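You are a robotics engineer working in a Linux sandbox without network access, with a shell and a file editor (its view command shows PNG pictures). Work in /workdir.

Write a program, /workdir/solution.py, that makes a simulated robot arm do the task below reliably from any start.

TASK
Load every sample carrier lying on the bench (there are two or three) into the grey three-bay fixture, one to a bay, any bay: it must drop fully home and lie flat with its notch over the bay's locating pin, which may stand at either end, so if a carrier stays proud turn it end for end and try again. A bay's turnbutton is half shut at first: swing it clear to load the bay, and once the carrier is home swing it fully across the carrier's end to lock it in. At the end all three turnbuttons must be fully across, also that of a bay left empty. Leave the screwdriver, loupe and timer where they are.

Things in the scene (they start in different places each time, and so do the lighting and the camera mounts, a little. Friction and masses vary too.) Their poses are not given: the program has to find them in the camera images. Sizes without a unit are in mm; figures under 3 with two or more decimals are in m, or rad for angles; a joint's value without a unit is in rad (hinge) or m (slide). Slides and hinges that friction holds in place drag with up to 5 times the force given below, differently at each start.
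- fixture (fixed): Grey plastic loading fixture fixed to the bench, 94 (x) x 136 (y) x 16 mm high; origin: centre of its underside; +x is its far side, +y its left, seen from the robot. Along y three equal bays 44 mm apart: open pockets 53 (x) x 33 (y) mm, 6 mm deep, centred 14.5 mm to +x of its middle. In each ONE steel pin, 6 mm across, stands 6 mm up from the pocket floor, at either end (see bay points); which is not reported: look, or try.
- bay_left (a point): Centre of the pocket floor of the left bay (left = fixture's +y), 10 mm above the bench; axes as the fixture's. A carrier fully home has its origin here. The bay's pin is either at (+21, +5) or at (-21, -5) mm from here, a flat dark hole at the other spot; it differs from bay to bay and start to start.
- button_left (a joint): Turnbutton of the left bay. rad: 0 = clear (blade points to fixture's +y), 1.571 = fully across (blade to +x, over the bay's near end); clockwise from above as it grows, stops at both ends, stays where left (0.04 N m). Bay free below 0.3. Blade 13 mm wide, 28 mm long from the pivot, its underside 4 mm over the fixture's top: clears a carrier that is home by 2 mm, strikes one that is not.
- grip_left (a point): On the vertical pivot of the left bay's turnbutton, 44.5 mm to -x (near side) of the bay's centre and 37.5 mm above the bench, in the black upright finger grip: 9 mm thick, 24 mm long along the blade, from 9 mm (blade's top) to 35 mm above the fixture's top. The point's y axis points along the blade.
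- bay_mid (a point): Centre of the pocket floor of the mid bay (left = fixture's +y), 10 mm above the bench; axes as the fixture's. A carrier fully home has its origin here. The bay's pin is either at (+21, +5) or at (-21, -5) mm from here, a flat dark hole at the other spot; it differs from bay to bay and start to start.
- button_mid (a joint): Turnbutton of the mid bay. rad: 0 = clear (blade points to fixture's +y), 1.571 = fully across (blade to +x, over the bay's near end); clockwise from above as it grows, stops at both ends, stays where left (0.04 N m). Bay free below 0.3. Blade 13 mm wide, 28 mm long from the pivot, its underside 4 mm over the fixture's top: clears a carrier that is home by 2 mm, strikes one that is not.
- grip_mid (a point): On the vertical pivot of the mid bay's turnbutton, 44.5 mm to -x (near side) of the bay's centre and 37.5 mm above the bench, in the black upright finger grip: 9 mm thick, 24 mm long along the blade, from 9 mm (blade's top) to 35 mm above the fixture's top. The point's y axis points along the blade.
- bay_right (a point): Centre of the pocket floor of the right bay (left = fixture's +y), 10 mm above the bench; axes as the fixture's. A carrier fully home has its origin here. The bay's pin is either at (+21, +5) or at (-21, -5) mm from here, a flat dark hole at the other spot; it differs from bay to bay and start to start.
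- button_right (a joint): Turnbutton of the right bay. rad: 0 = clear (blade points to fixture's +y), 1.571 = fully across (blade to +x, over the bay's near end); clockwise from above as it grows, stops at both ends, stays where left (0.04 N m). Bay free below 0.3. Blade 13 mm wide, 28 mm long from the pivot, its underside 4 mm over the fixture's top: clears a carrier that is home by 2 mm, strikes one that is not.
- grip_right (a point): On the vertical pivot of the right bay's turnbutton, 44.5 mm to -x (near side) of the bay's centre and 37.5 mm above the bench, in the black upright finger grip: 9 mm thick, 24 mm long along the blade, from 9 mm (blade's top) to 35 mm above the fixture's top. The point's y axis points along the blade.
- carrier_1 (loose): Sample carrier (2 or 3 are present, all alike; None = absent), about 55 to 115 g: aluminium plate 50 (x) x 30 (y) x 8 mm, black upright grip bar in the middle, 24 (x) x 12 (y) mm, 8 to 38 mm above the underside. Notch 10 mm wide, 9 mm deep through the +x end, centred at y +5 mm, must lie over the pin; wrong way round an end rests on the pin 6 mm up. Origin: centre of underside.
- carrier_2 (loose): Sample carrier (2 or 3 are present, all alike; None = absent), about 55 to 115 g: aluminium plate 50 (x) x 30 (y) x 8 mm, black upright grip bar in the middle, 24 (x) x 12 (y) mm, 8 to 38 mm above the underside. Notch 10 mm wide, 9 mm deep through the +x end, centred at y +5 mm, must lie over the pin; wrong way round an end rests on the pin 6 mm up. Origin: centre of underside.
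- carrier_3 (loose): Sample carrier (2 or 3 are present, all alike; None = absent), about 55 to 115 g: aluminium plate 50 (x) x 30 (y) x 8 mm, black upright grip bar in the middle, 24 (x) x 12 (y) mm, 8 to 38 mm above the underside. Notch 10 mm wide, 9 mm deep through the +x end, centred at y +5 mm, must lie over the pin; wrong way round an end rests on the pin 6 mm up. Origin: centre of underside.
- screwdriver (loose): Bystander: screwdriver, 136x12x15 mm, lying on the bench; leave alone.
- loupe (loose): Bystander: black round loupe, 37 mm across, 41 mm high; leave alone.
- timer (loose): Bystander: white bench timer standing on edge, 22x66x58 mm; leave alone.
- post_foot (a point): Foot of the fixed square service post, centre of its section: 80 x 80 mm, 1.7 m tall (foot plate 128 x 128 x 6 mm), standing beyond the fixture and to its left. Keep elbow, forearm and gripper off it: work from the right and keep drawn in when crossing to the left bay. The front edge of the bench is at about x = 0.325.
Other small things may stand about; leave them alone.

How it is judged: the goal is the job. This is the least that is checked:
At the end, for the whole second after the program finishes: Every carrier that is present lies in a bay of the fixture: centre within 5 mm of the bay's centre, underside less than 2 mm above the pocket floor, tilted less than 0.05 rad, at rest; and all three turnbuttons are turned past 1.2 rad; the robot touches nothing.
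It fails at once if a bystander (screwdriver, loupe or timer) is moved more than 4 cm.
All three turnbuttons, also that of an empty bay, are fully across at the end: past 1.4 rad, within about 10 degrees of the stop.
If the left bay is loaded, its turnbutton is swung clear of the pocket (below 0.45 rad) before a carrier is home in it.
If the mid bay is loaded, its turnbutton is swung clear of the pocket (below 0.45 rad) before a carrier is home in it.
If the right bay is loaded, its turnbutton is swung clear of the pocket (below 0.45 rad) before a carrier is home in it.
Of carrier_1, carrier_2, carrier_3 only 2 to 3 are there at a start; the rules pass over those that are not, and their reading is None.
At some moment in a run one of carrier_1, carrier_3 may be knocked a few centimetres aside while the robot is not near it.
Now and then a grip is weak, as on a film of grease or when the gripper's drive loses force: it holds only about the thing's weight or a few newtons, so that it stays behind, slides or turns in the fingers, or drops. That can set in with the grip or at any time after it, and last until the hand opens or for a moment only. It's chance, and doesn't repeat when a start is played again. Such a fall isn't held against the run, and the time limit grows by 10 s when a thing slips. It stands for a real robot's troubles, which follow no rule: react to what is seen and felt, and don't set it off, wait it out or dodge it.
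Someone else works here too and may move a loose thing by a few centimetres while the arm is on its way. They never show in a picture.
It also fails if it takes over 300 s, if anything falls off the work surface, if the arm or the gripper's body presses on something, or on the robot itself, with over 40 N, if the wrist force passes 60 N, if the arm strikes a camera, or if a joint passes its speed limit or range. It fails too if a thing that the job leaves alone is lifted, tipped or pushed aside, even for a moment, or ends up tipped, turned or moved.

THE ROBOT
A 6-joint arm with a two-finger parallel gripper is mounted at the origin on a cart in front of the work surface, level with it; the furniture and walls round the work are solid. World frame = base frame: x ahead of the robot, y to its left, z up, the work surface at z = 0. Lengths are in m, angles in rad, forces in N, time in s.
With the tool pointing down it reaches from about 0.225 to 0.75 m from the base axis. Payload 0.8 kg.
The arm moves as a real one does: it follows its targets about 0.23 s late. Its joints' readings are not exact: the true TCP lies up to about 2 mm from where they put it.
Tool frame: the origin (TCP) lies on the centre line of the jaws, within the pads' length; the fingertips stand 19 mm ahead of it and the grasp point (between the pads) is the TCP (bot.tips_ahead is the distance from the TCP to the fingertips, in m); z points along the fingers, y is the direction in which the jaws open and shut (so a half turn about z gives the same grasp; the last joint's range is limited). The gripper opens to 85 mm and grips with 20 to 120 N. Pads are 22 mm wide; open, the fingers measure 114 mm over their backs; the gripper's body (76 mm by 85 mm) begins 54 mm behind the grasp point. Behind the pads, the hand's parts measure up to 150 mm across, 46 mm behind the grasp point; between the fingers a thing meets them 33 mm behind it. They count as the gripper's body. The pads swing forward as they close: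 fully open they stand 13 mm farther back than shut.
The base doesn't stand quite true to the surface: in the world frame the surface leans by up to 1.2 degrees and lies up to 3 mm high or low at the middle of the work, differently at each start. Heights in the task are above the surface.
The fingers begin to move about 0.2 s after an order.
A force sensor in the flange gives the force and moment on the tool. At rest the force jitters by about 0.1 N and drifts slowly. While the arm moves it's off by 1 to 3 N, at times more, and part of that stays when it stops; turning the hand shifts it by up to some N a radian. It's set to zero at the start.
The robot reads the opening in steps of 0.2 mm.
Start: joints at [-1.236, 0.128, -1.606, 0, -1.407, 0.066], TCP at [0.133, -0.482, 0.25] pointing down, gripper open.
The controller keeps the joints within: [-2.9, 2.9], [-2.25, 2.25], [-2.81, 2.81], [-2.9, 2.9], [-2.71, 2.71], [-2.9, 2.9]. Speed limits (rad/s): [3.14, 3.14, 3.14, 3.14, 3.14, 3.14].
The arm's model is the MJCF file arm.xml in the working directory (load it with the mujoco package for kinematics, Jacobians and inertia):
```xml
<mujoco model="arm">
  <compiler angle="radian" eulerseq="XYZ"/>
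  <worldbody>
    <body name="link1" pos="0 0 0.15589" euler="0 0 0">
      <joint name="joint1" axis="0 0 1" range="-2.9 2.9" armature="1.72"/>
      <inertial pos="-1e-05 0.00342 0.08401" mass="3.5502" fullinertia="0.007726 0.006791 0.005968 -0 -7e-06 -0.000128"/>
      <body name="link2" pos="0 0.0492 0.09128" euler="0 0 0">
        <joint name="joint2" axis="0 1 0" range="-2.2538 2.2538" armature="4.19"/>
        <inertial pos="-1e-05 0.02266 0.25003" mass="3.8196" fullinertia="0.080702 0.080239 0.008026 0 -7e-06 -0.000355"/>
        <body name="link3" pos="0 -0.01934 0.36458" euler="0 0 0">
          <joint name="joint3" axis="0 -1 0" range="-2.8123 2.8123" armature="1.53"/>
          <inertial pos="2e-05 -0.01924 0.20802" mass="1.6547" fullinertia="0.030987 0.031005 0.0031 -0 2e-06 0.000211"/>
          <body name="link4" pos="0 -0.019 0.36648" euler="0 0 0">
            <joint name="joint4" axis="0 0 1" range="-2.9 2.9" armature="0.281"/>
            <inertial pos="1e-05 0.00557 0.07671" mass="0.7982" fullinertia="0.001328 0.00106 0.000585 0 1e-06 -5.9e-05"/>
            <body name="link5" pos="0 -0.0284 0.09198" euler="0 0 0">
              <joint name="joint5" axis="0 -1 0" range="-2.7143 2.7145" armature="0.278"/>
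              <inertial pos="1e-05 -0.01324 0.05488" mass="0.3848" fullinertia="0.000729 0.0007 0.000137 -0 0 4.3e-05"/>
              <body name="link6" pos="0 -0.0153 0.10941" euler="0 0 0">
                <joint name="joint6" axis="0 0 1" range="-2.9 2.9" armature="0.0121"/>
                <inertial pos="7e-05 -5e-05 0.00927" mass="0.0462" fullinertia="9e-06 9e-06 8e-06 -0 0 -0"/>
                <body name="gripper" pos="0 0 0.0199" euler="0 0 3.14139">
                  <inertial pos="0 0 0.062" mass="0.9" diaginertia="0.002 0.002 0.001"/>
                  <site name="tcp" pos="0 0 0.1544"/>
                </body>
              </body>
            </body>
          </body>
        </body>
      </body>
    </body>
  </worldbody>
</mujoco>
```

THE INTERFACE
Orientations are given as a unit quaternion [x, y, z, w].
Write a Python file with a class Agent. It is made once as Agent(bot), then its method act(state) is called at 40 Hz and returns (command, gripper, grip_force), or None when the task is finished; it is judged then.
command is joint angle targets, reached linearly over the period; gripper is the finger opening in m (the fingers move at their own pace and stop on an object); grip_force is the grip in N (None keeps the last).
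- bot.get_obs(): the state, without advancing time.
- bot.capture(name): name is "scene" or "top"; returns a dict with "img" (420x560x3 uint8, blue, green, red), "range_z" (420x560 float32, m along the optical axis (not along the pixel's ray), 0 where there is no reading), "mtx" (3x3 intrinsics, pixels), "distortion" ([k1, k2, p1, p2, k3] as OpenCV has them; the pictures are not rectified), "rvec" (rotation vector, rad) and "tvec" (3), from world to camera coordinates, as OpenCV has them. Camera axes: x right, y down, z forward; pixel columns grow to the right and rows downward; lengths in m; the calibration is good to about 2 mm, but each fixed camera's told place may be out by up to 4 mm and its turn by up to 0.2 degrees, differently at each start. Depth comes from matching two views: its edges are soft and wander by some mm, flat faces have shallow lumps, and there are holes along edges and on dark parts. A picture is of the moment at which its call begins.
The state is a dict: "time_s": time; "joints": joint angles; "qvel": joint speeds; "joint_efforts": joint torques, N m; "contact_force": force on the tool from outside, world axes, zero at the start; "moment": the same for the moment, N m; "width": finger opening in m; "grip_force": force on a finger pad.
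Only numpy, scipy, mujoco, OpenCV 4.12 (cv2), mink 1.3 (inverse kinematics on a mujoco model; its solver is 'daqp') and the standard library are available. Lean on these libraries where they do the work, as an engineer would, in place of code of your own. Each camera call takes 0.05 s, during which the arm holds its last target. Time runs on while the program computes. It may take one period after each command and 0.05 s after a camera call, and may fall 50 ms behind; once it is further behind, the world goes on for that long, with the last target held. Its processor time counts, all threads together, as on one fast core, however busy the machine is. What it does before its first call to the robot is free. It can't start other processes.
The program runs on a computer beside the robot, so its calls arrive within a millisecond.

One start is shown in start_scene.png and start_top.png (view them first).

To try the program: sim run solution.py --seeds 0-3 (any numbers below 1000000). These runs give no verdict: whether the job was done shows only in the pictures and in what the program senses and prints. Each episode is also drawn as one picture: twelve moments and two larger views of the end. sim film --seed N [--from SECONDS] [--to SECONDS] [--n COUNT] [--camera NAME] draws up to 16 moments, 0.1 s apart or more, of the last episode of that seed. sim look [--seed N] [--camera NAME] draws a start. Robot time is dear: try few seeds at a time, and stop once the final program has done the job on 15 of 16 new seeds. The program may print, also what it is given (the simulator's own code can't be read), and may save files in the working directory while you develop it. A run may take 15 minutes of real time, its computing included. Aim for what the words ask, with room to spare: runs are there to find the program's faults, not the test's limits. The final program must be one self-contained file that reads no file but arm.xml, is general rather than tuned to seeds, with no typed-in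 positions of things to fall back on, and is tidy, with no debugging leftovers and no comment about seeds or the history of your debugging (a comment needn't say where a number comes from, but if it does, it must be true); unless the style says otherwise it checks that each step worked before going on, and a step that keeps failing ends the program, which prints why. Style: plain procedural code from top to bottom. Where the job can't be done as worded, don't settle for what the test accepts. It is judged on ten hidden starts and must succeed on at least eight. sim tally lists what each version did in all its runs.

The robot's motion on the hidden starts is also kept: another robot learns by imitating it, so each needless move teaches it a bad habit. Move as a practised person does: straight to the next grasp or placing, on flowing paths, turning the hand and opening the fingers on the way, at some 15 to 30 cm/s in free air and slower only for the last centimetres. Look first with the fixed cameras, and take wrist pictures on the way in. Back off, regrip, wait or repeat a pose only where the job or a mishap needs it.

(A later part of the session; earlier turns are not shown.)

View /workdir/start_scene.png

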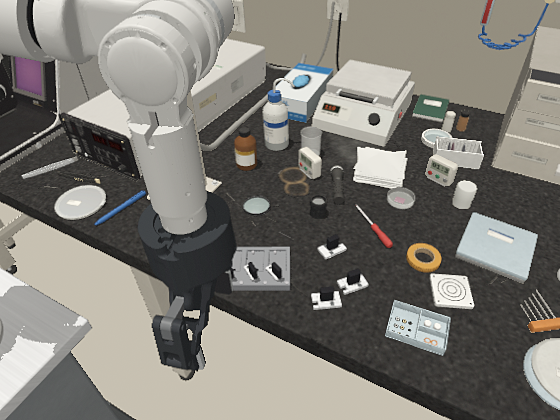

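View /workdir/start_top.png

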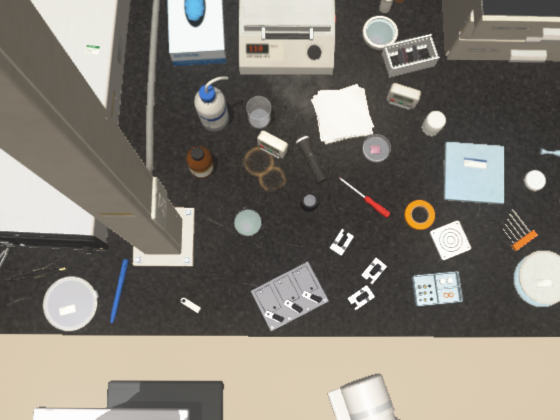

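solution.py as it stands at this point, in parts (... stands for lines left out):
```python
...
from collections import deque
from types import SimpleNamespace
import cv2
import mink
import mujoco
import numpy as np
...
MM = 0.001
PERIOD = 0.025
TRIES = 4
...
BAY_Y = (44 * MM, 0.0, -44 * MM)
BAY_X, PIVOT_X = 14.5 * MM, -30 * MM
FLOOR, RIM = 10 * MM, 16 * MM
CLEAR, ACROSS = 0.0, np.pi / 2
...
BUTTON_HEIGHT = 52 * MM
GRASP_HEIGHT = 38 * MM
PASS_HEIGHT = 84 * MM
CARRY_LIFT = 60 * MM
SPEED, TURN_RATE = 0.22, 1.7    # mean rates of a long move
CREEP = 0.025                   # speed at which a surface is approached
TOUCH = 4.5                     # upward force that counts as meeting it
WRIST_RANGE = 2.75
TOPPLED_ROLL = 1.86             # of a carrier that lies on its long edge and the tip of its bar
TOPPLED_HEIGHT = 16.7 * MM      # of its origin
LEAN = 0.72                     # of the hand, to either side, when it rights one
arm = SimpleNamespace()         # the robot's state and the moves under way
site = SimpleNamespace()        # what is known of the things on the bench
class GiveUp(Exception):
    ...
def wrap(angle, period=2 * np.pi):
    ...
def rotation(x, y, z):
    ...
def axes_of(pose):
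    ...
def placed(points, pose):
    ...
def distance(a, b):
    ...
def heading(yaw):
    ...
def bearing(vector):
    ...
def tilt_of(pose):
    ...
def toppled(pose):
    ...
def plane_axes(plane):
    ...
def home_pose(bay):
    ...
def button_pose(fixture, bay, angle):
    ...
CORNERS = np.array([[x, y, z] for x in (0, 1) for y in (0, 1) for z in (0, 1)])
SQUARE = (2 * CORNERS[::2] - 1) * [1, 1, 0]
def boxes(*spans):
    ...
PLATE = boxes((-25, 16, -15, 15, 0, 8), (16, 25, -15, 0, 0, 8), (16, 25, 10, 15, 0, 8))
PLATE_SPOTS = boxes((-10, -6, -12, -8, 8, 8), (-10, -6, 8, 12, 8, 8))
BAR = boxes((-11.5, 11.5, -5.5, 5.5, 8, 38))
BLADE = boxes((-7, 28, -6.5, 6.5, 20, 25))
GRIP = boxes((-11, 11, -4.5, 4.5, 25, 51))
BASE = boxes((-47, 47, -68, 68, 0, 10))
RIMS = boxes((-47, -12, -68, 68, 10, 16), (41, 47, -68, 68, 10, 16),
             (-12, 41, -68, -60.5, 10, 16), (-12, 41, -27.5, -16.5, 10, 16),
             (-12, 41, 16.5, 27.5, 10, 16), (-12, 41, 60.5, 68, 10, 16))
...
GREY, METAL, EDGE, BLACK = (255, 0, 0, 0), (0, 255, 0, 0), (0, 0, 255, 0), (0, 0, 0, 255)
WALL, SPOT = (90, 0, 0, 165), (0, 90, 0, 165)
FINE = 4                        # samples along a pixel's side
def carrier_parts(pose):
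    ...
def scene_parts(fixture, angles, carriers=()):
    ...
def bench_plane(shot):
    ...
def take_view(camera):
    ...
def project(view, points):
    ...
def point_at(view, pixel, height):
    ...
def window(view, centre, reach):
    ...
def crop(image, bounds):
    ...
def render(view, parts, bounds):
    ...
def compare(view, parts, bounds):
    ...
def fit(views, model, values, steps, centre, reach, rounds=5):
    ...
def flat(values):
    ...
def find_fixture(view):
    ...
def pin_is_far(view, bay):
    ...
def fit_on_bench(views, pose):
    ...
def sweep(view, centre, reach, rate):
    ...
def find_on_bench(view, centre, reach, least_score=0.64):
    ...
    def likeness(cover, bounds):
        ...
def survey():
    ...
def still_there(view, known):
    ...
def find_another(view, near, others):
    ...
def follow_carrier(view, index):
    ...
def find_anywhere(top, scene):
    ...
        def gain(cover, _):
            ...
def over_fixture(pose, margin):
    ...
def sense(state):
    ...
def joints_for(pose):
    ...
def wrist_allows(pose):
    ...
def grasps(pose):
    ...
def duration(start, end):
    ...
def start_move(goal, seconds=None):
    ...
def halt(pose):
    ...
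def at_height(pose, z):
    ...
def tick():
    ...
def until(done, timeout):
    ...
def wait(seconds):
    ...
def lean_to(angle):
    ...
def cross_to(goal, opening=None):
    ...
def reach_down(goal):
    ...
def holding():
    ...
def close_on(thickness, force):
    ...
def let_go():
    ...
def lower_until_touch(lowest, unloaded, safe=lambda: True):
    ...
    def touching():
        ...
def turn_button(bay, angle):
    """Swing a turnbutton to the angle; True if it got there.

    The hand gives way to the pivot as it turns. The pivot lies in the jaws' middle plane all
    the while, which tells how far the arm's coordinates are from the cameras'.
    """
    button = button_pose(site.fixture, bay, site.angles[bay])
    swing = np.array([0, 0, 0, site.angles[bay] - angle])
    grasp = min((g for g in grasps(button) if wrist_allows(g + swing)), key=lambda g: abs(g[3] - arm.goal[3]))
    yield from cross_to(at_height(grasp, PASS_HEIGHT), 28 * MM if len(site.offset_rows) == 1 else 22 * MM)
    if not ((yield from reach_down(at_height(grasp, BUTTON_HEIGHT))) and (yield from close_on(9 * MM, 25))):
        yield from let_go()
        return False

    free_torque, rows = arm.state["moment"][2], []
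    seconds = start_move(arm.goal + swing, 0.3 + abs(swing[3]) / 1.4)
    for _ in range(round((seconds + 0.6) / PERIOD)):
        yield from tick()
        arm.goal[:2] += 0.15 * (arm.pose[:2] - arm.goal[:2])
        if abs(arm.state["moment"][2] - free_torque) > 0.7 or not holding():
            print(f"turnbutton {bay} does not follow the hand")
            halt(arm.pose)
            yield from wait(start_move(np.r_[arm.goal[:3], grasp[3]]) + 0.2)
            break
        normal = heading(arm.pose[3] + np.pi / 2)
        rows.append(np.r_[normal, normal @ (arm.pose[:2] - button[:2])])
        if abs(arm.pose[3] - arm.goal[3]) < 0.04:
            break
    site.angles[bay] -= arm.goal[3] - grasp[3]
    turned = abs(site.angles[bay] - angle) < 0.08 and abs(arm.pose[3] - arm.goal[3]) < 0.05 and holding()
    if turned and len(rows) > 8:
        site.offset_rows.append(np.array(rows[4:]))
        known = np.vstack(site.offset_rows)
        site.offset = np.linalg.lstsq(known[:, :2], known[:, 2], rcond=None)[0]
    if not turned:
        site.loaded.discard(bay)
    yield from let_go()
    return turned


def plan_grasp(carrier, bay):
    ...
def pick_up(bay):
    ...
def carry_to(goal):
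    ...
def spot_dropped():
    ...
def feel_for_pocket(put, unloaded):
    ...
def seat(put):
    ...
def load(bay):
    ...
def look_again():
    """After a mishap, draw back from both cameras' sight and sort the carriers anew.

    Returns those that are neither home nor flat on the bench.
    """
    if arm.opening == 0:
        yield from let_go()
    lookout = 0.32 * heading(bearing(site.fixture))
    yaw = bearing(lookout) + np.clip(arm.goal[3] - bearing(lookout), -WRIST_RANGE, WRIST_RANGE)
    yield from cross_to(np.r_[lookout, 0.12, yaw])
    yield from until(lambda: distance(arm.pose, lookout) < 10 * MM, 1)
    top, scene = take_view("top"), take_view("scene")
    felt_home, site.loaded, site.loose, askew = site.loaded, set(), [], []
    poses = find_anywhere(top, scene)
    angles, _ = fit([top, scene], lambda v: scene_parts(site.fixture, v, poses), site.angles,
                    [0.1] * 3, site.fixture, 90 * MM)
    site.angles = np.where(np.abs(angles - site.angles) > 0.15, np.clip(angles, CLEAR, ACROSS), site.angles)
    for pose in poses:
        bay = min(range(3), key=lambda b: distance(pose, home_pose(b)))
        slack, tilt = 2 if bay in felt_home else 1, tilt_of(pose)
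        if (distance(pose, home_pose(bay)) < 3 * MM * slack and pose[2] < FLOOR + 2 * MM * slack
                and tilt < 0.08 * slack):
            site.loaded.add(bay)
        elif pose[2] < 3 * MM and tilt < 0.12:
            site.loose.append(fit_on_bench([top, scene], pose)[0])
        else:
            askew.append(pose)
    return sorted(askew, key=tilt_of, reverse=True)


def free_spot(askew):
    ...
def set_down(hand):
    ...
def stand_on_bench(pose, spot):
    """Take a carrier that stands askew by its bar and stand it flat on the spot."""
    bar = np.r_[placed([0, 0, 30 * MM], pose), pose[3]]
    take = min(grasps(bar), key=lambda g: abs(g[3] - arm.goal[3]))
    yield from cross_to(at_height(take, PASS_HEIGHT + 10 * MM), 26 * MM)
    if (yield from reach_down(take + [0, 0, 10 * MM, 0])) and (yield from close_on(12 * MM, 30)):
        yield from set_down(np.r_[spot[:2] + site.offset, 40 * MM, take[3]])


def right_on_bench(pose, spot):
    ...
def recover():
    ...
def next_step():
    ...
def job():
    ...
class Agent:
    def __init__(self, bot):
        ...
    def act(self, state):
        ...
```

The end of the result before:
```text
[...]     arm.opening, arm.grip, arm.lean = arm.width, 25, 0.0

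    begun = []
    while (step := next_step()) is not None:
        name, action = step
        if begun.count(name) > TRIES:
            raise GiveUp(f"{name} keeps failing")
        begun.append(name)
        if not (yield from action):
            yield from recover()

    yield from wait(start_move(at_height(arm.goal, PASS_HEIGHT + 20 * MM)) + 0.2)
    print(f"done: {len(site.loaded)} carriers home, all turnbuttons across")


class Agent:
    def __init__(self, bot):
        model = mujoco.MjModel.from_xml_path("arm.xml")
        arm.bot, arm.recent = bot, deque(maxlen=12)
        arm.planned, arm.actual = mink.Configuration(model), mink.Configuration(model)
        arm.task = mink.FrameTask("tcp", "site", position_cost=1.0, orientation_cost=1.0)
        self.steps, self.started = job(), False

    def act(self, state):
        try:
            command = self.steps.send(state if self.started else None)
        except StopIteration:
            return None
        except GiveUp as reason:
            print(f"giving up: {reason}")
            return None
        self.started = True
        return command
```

```bash
cd /workdir; cat > t8.py <<'E'
import pickle,cv2,numpy as np,solution as S
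ims=[]
for tag in('3848_3755','3829_3712'):
  V,site=pickle.load(open(f'logs/{tag}_v.pkl','rb'))
  for v in (V[-1][2],V[-2][2]):
    g=np.dstack([*np.meshgrid(np.arange(.05,-.055,-.0002),np.arange(.075,-.075,-.0002),indexing='ij')]);g=np.dstack([g,g[...,0]*0+.025])
    im=cv2.remap(v.grey,S.project(v,S.placed(g,site.fixture)).astype('f'),None,cv2.INTER_CUBIC).clip(0,255).astype(np.uint8);im=cv2.cvtColor(im,cv2.COLOR_GRAY2BGR)
    for y in S.BAY_Y:
        cv2.rectangle(im,(int((.075-y-.0065)/.0002),int(.052/.0002)),(int((.075-y+.0065)/.0002),int(.087/.0002)),(0,0,255))
    ims.append(im)
cv2.imwrite('b.png',np.vstack([np.hstack(ims[:2]),np.hstack(ims[2:])]))
E
python t8.py; python pl.py logs/3848_3755.pkl 20 30 a.png
cat solution.py devtail.py > kn.py; cat >> kn.py <<'E'
_ns=next_step;_once=[]
def _park():
    yield from look_again();yield from wait(max(3,41-arm.state['time_s']));yield from look_again();return True
def next_step():
    if not site.loose and not _once: _once.append(1);return 'park',_park()
    return _ns()
E
sim run kn.py --seeds 101,6 | grep -v "turn_button.*True"
```

View /workdir/b.png

View /workdir/a.png

```text
seed 101: ran (58.25 s, 2.58 s of it while the program computed)
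  peaks (forces smoothed over 0.04 s; joint_speed as a share of its limit): {'wrist_N': 13.18, 'joint_speed': 0.59}; upsets: ['carrier_1 knocked at 32.5 s']
  printed:
      15.7 seat  -> home d [ 0.5 -0.6  0.1  0.6] F [ 4.7 -0.1 13.5]
      20.9 seat  -> home d [ 0.5 -0.5 -0.   0.5] F [ 4.9 -0.8 11.4]
      25.7 seat  -> home d [ 0.5 -0.5  0.1  0.1] F [ 5.3 -1.2  9.9]
        seen [ 14.6 -44.1  11.3] [-3.14  0.01  0.  ]
        seen [14.2 -0.2  9.8] [ 0.01  0.01 -0.01]
        seen [13.7 43.6  9.3] [-3.12 -0.01  0.03]
      27.9 look_again  -> 0 
        seen [ 14.6 -44.1  10.9] [-3.14  0.01  0.  ]
        seen [13.8 43.7 10. ] [-3.12 -0.02  0.03]
        seen [13.  -0.5 10. ] [ 0.01  0.   -0.02]
      42.4 look_again  -> 0 
    done: 3 carriers home, all turnbuttons across
    tag 3926_3786
seed 6: ran (53.17 s, 1.62 s of it while the program computed)
  peaks (forces smoothed over 0.04 s; joint_speed as a share of its limit): {'wrist_N': 10.45, 'joint_speed': 0.72}; upsets: ['carrier_1 knocked at 23.5 s']
  printed:
      15.9 seat  -> home d [ 0.4 -0.4  0.1  0. ] F [ 1.7 -6.2 10.3]
      21.8 seat  -> home d [ 0.4 -0.4 -0.   0.1] F [-9.8 -2.5 10.2]
        seen [ 15.4 -42.2  10.4] [-0.01 -0.    0.02]
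        seen [14.5 -0.3  9.5] [0.02 0.02 0.02]
      24.0 look_again  -> 0 
        seen [ 15.4 -42.2  10.3] [-0.01 -0.    0.02]
        seen [14.5 -0.4  9.6] [0.02 0.02 0.02]
      42.0 look_again  -> 0 
    done: 2 carriers home, all turnbuttons across
    tag 3861_3811
seed 6 drawn, picture: /workdir/pics/film_72_6.png
seed 101 drawn, picture: /workdir/pics/film_72_101.png
2 run
```

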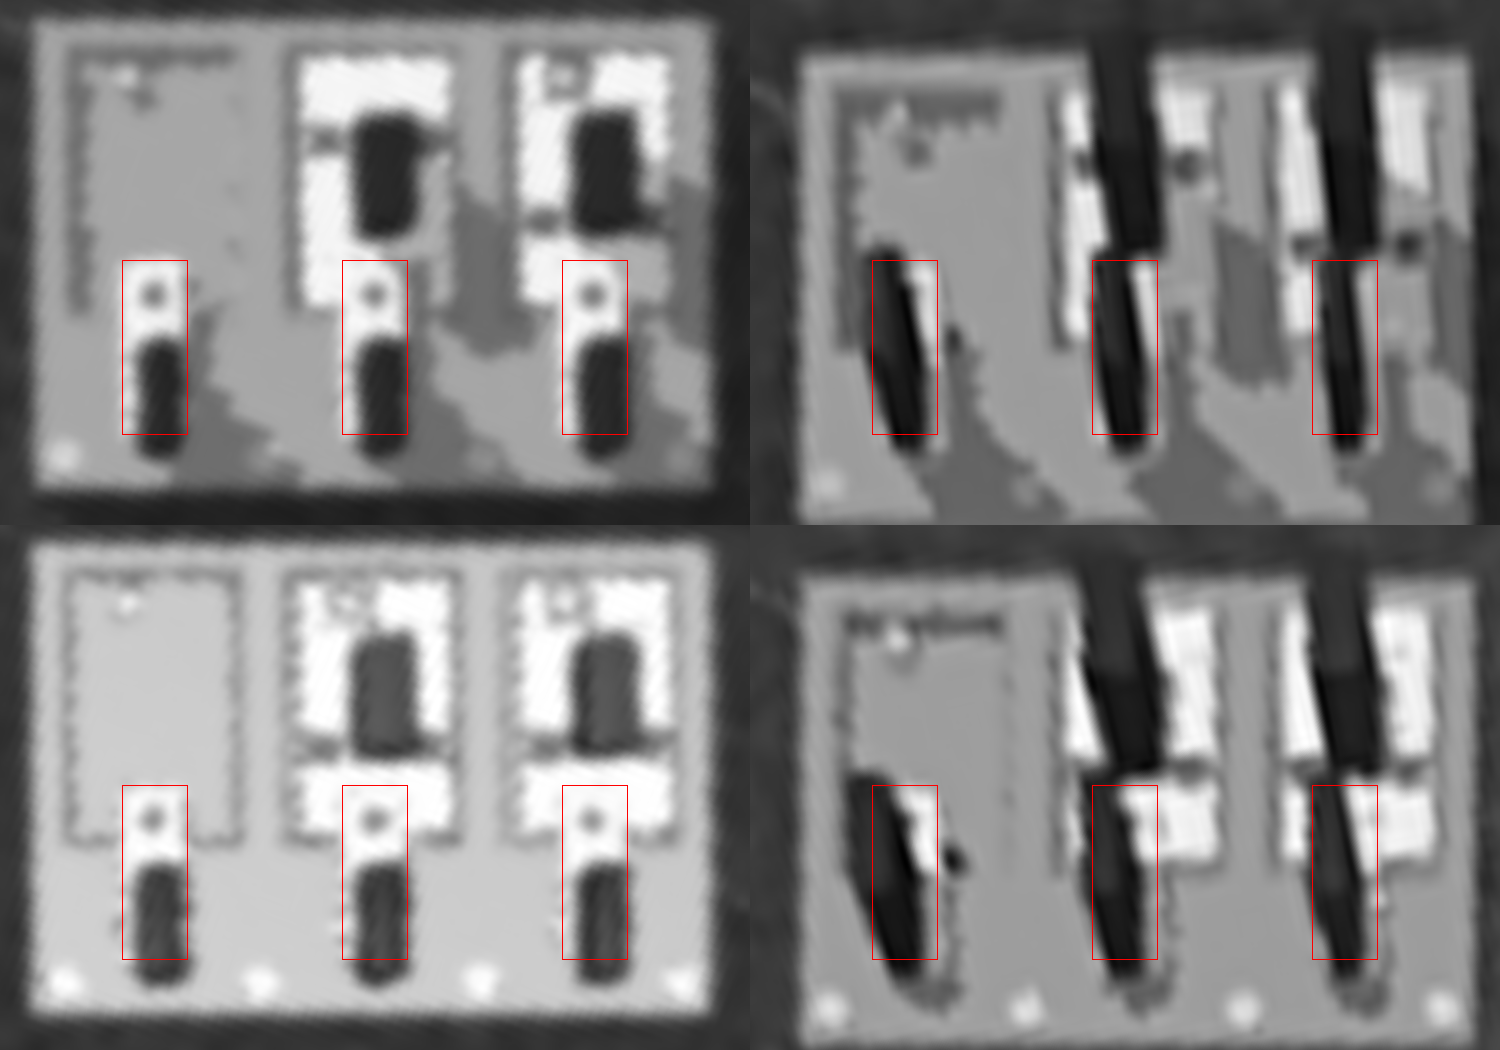

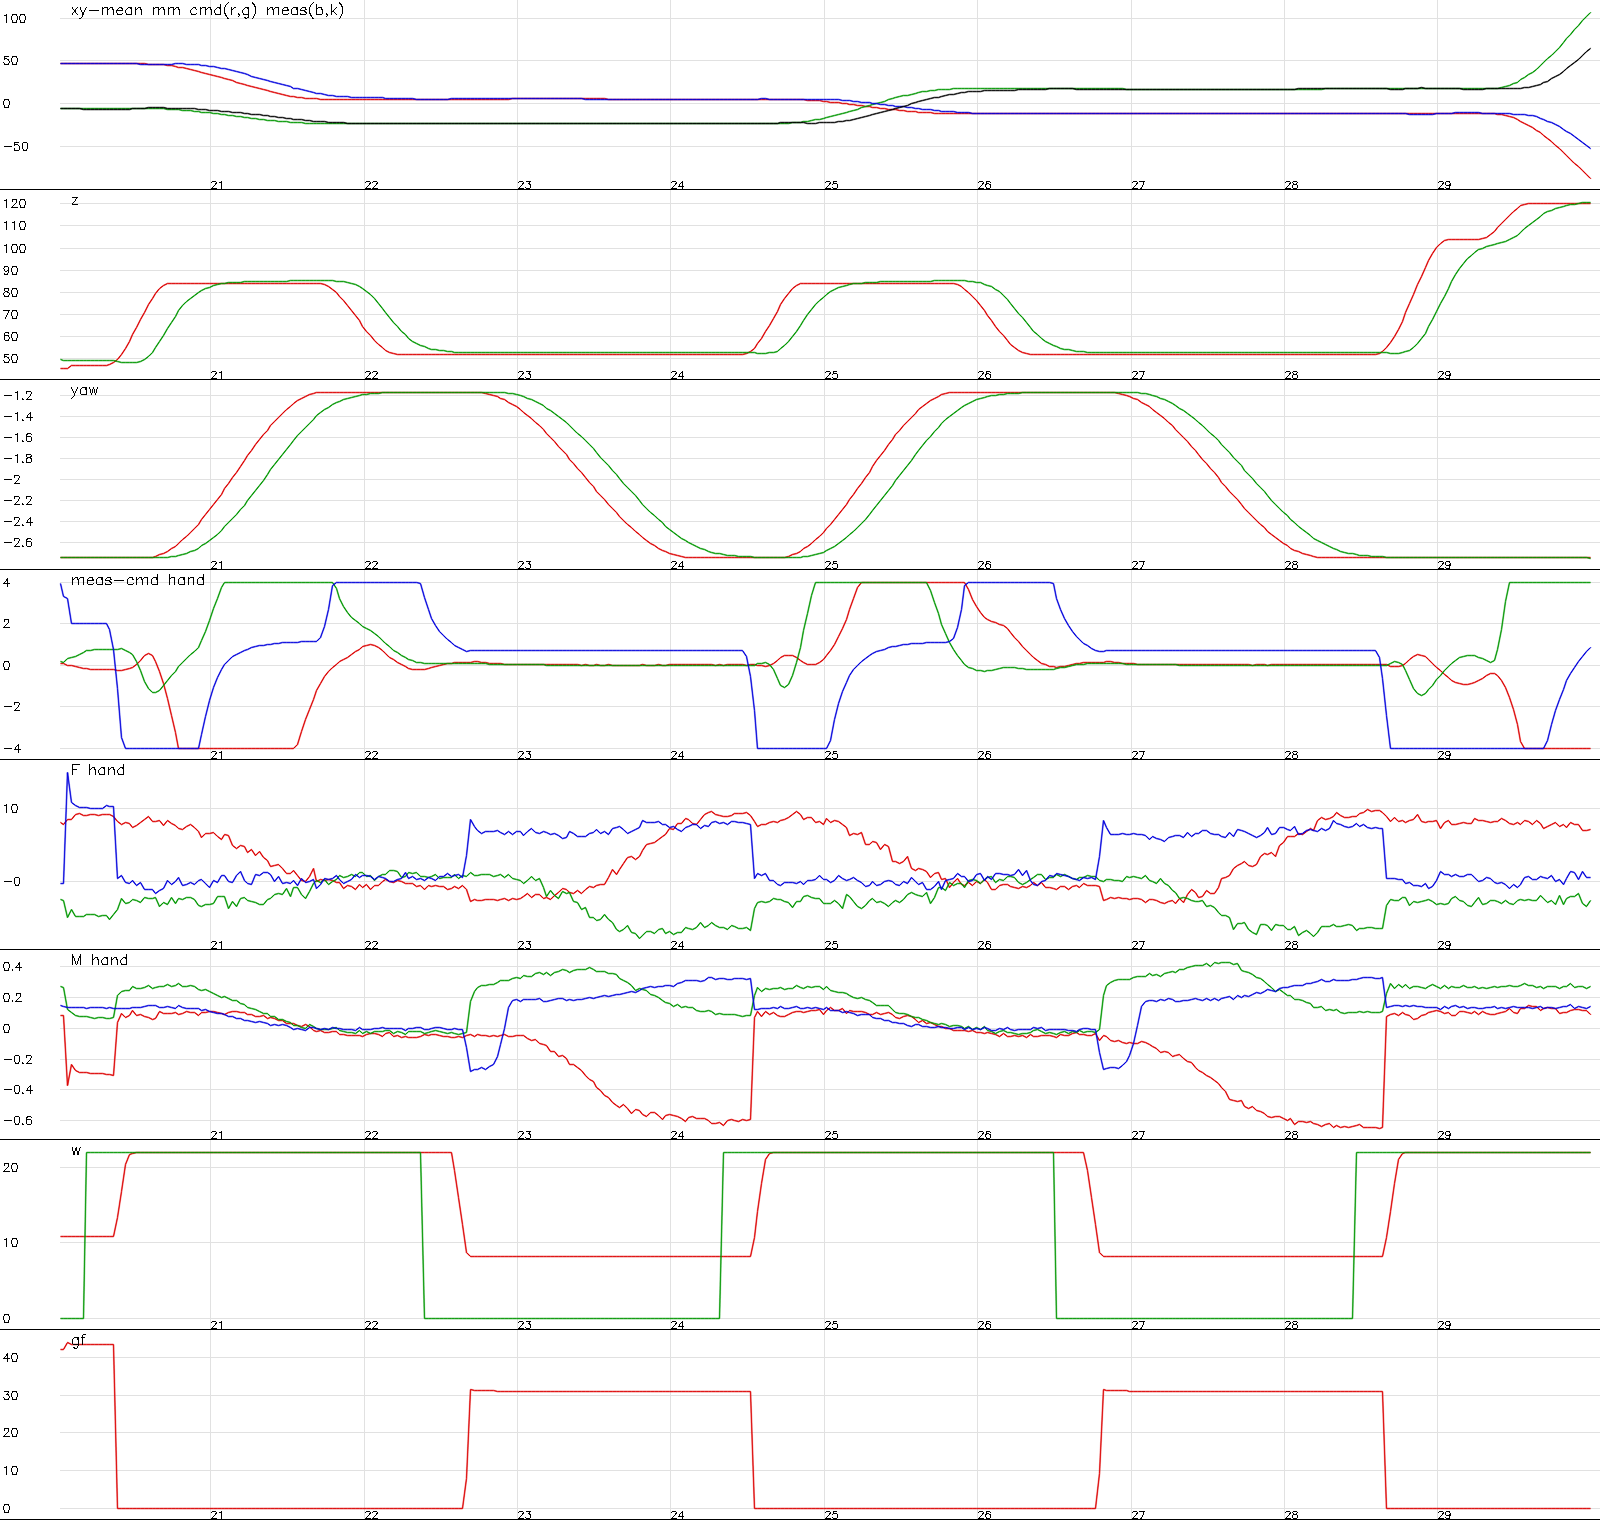

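```bash
cd /workdir; python - <<'E'
s=open('solution.py').read()
def rep(a,b):
    global s
    assert s.count(a)==1,a
    s=s.replace(a,b)
rep("""    if not ((yield from reach_down(at_height(grasp, BUTTON""","""    free_torque = arm.state["moment"][2]
    if not ((yield from reach_down(at_height(grasp, BUTTON""")
rep("""    free_torque, rows = arm.state["moment"][2], []
""","""    rows = []
""")
rep("free_torque) > 0.7","free_torque) > 0.8")
rep("site.angles) > 0.15, np.clip","site.angles) > 0.2, np.clip")
rep("""    yield from cross_to(at_height(grasp, PASS_HEIGHT), 28 * MM if len(site.offset_rows) == 1 else 22 * MM)
""","""    offset_felt = len(site.offset_rows) > 1
    yield from cross_to(at_height(grasp, PASS_HEIGHT), 22 * MM if offset_felt else 28 * MM)
""")
rep("""    if not turned:
        site.loaded.discard(bay)""","""    if not turned:
        site.loaded.discard(bay)    # its carrier may be what stopped the blade""")
rep("draw back from both cameras' sight and sort","draw back out of the cameras' way and sort")
rep("""stands askew by its bar and stand it flat on the spot.""","""stands askew by its bar and set it flat on the spot.""")
open('solution.py','w').write(s)
E
sed -n 1,60p solution.py; sim run solution.py --seeds 2000-2007
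```

```text
"""Load the sample carriers into the three-bay fixture and lock the turnbuttons.

Things are found by fitting box models to the colour pictures. The cameras are some
millimetres out; that error is felt out while the turnbuttons are turned, as the closing
fingers pull the compliant arm onto each pivot.

Poses are [x, y, z, yaw] (then roll and pitch, if tilted) in the bench frame: the world
frame laid onto the leaning surface. Steps that take time are generators which yield one
command per control period; job(), at the bottom, is the whole task.
"""
from collections import deque
from types import SimpleNamespace

import cv2
import mink
import mujoco
import numpy as np

cv2.setNumThreads(1)

MM = 0.001
PERIOD = 0.025
TRIES = 4

# The fixture, in its own frame. Bays are numbered left, mid, right.
BAY_Y = (44 * MM, 0.0, -44 * MM)
BAY_X, PIVOT_X = 14.5 * MM, -30 * MM
FLOOR, RIM = 10 * MM, 16 * MM
CLEAR, ACROSS = 0.0, np.pi / 2

# Heights of the TCP above the bench; the fingertips are 19 mm lower.
BUTTON_HEIGHT = 52 * MM
GRASP_HEIGHT = 38 * MM
PASS_HEIGHT = 84 * MM
CARRY_LIFT = 60 * MM

SPEED, TURN_RATE = 0.22, 1.7    # mean rates of a long move
CREEP = 0.025                   # speed at which a surface is approached
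TOUCH = 4.5                     # upward force that counts as meeting it
WRIST_RANGE = 2.75
TOPPLED_ROLL = 1.86             # of a carrier that lies on its long edge and the tip of its bar
TOPPLED_HEIGHT = 16.7 * MM      # of its origin
LEAN = 0.72                     # of the hand, to either side, when it rights one

arm = SimpleNamespace()         # the robot's state and the moves under way
site = SimpleNamespace()        # what is known of the things on the bench


class GiveUp(Exception):
    """A step that cannot be done; the message says why."""


# ---------------------------------------------------------------- geometry

def wrap(angle, period=2 * np.pi):
    return (angle + period / 2) % period - period / 2


def rotation(x, y, z):
    return cv2.Rodrigues(np.array([x, y, z], float))[0]
seed 2000: ran (39.93 s, 0.26 s of it while the program computed)
  peaks (forces smoothed over 0.04 s; joint_speed as a share of its limit): {'wrist_N': 14.48, 'joint_speed': 0.59}; upsets: ['carrier_1 was moved 18 mm at 1.0 s']
  printed:
    a carrier has moved by 18 mm
    done: 3 carriers home, all turnbuttons across
seed 2001: ran (40.28 s, 0.21 s of it while the program computed)
  peaks (forces smoothed over 0.04 s; joint_speed as a share of its limit): {'wrist_N': 12.57, 'joint_speed': 0.69}
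  printed:
    done: 3 carriers home, all turnbuttons across
seed 2002: ran (33.35 s, 0.23 s of it while the program computed)
  peaks (forces smoothed over 0.04 s; joint_speed as a share of its limit): {'wrist_N': 10.59, 'joint_speed': 0.63}
  printed:
    the carrier slipped from the fingers
    done: 2 carriers home, all turnbuttons across
seed 2003: ran (30.66 s, 0.23 s of it while the program computed)
  peaks (forces smoothed over 0.04 s; joint_speed as a share of its limit): {'wrist_N': 13.04, 'joint_speed': 0.59}
  printed:
    done: 2 carriers home, all turnbuttons across
seed 2004: ran (30.58 s, 0.23 s of it while the program computed)
  peaks (forces smoothed over 0.04 s; joint_speed as a share of its limit): {'wrist_N': 12.2, 'joint_speed': 0.63}; upsets: ['carrier_1 was moved 35 mm at 1.0 s']
  printed:
    a carrier has moved by 32 mm
    done: 2 carriers home, all turnbuttons across
seed 2005: ran (65.59 s, 2.12 s of it while the program computed)
  peaks (forces smoothed over 0.04 s; joint_speed as a share of its limit): {'wrist_N': 20.3, 'joint_speed': 0.73}; upsets: ['carrier_1 was moved 27 mm at 1.6 s', 'carrier_1 knocked at 29.1 s']
  printed:
    a carrier has moved by 27 mm
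    the carrier stays proud: turning it end for end
    the carrier was not felt to go home
    a carrier lies askew: putting it back on the bench
    done: 3 carriers home, all turnbuttons across
seed 2006: ran (44.45 s, 0.23 s of it while the program computed)
  peaks (forces smoothed over 0.04 s; joint_speed as a share of its limit): {'wrist_N': 13.16, 'joint_speed': 0.7}; upsets: ['carrier_1 was moved 24 mm at 1.2 s']
  printed:
    a carrier has moved by 24 mm
    the carrier slipped from the fingers
    done: 3 carriers home, all turnbuttons across
seed 2007: ran (32.07 s, 0.25 s of it while the program computed)
  peaks (forces smoothed over 0.04 s; joint_speed as a share of its limit): {'wrist_N': 11.84, 'joint_speed': 0.69}; upsets: ['carrier_1 was moved 34 mm at 1.2 s']
  printed:
    a carrier has moved by 34 mm
    done: 2 carriers home, all turnbuttons across
seed 2000 drawn, picture: /workdir/pics/film_80_2000.png
seed 2001 drawn, picture: /workdir/pics/film_80_2001.png
seed 2002 drawn, picture: /workdir/pics/film_80_2002.png
seed 2003 drawn, picture: /workdir/pics/film_80_2003.png
seed 2004 drawn, picture: /workdir/pics/film_80_2004.png
seed 2005 drawn, picture: /workdir/pics/film_80_2005.png
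seed 2006 drawn, picture: /workdir/pics/film_80_2006.png
seed 2007 drawn, picture: /workdir/pics/film_80_2007.png
8 run
```

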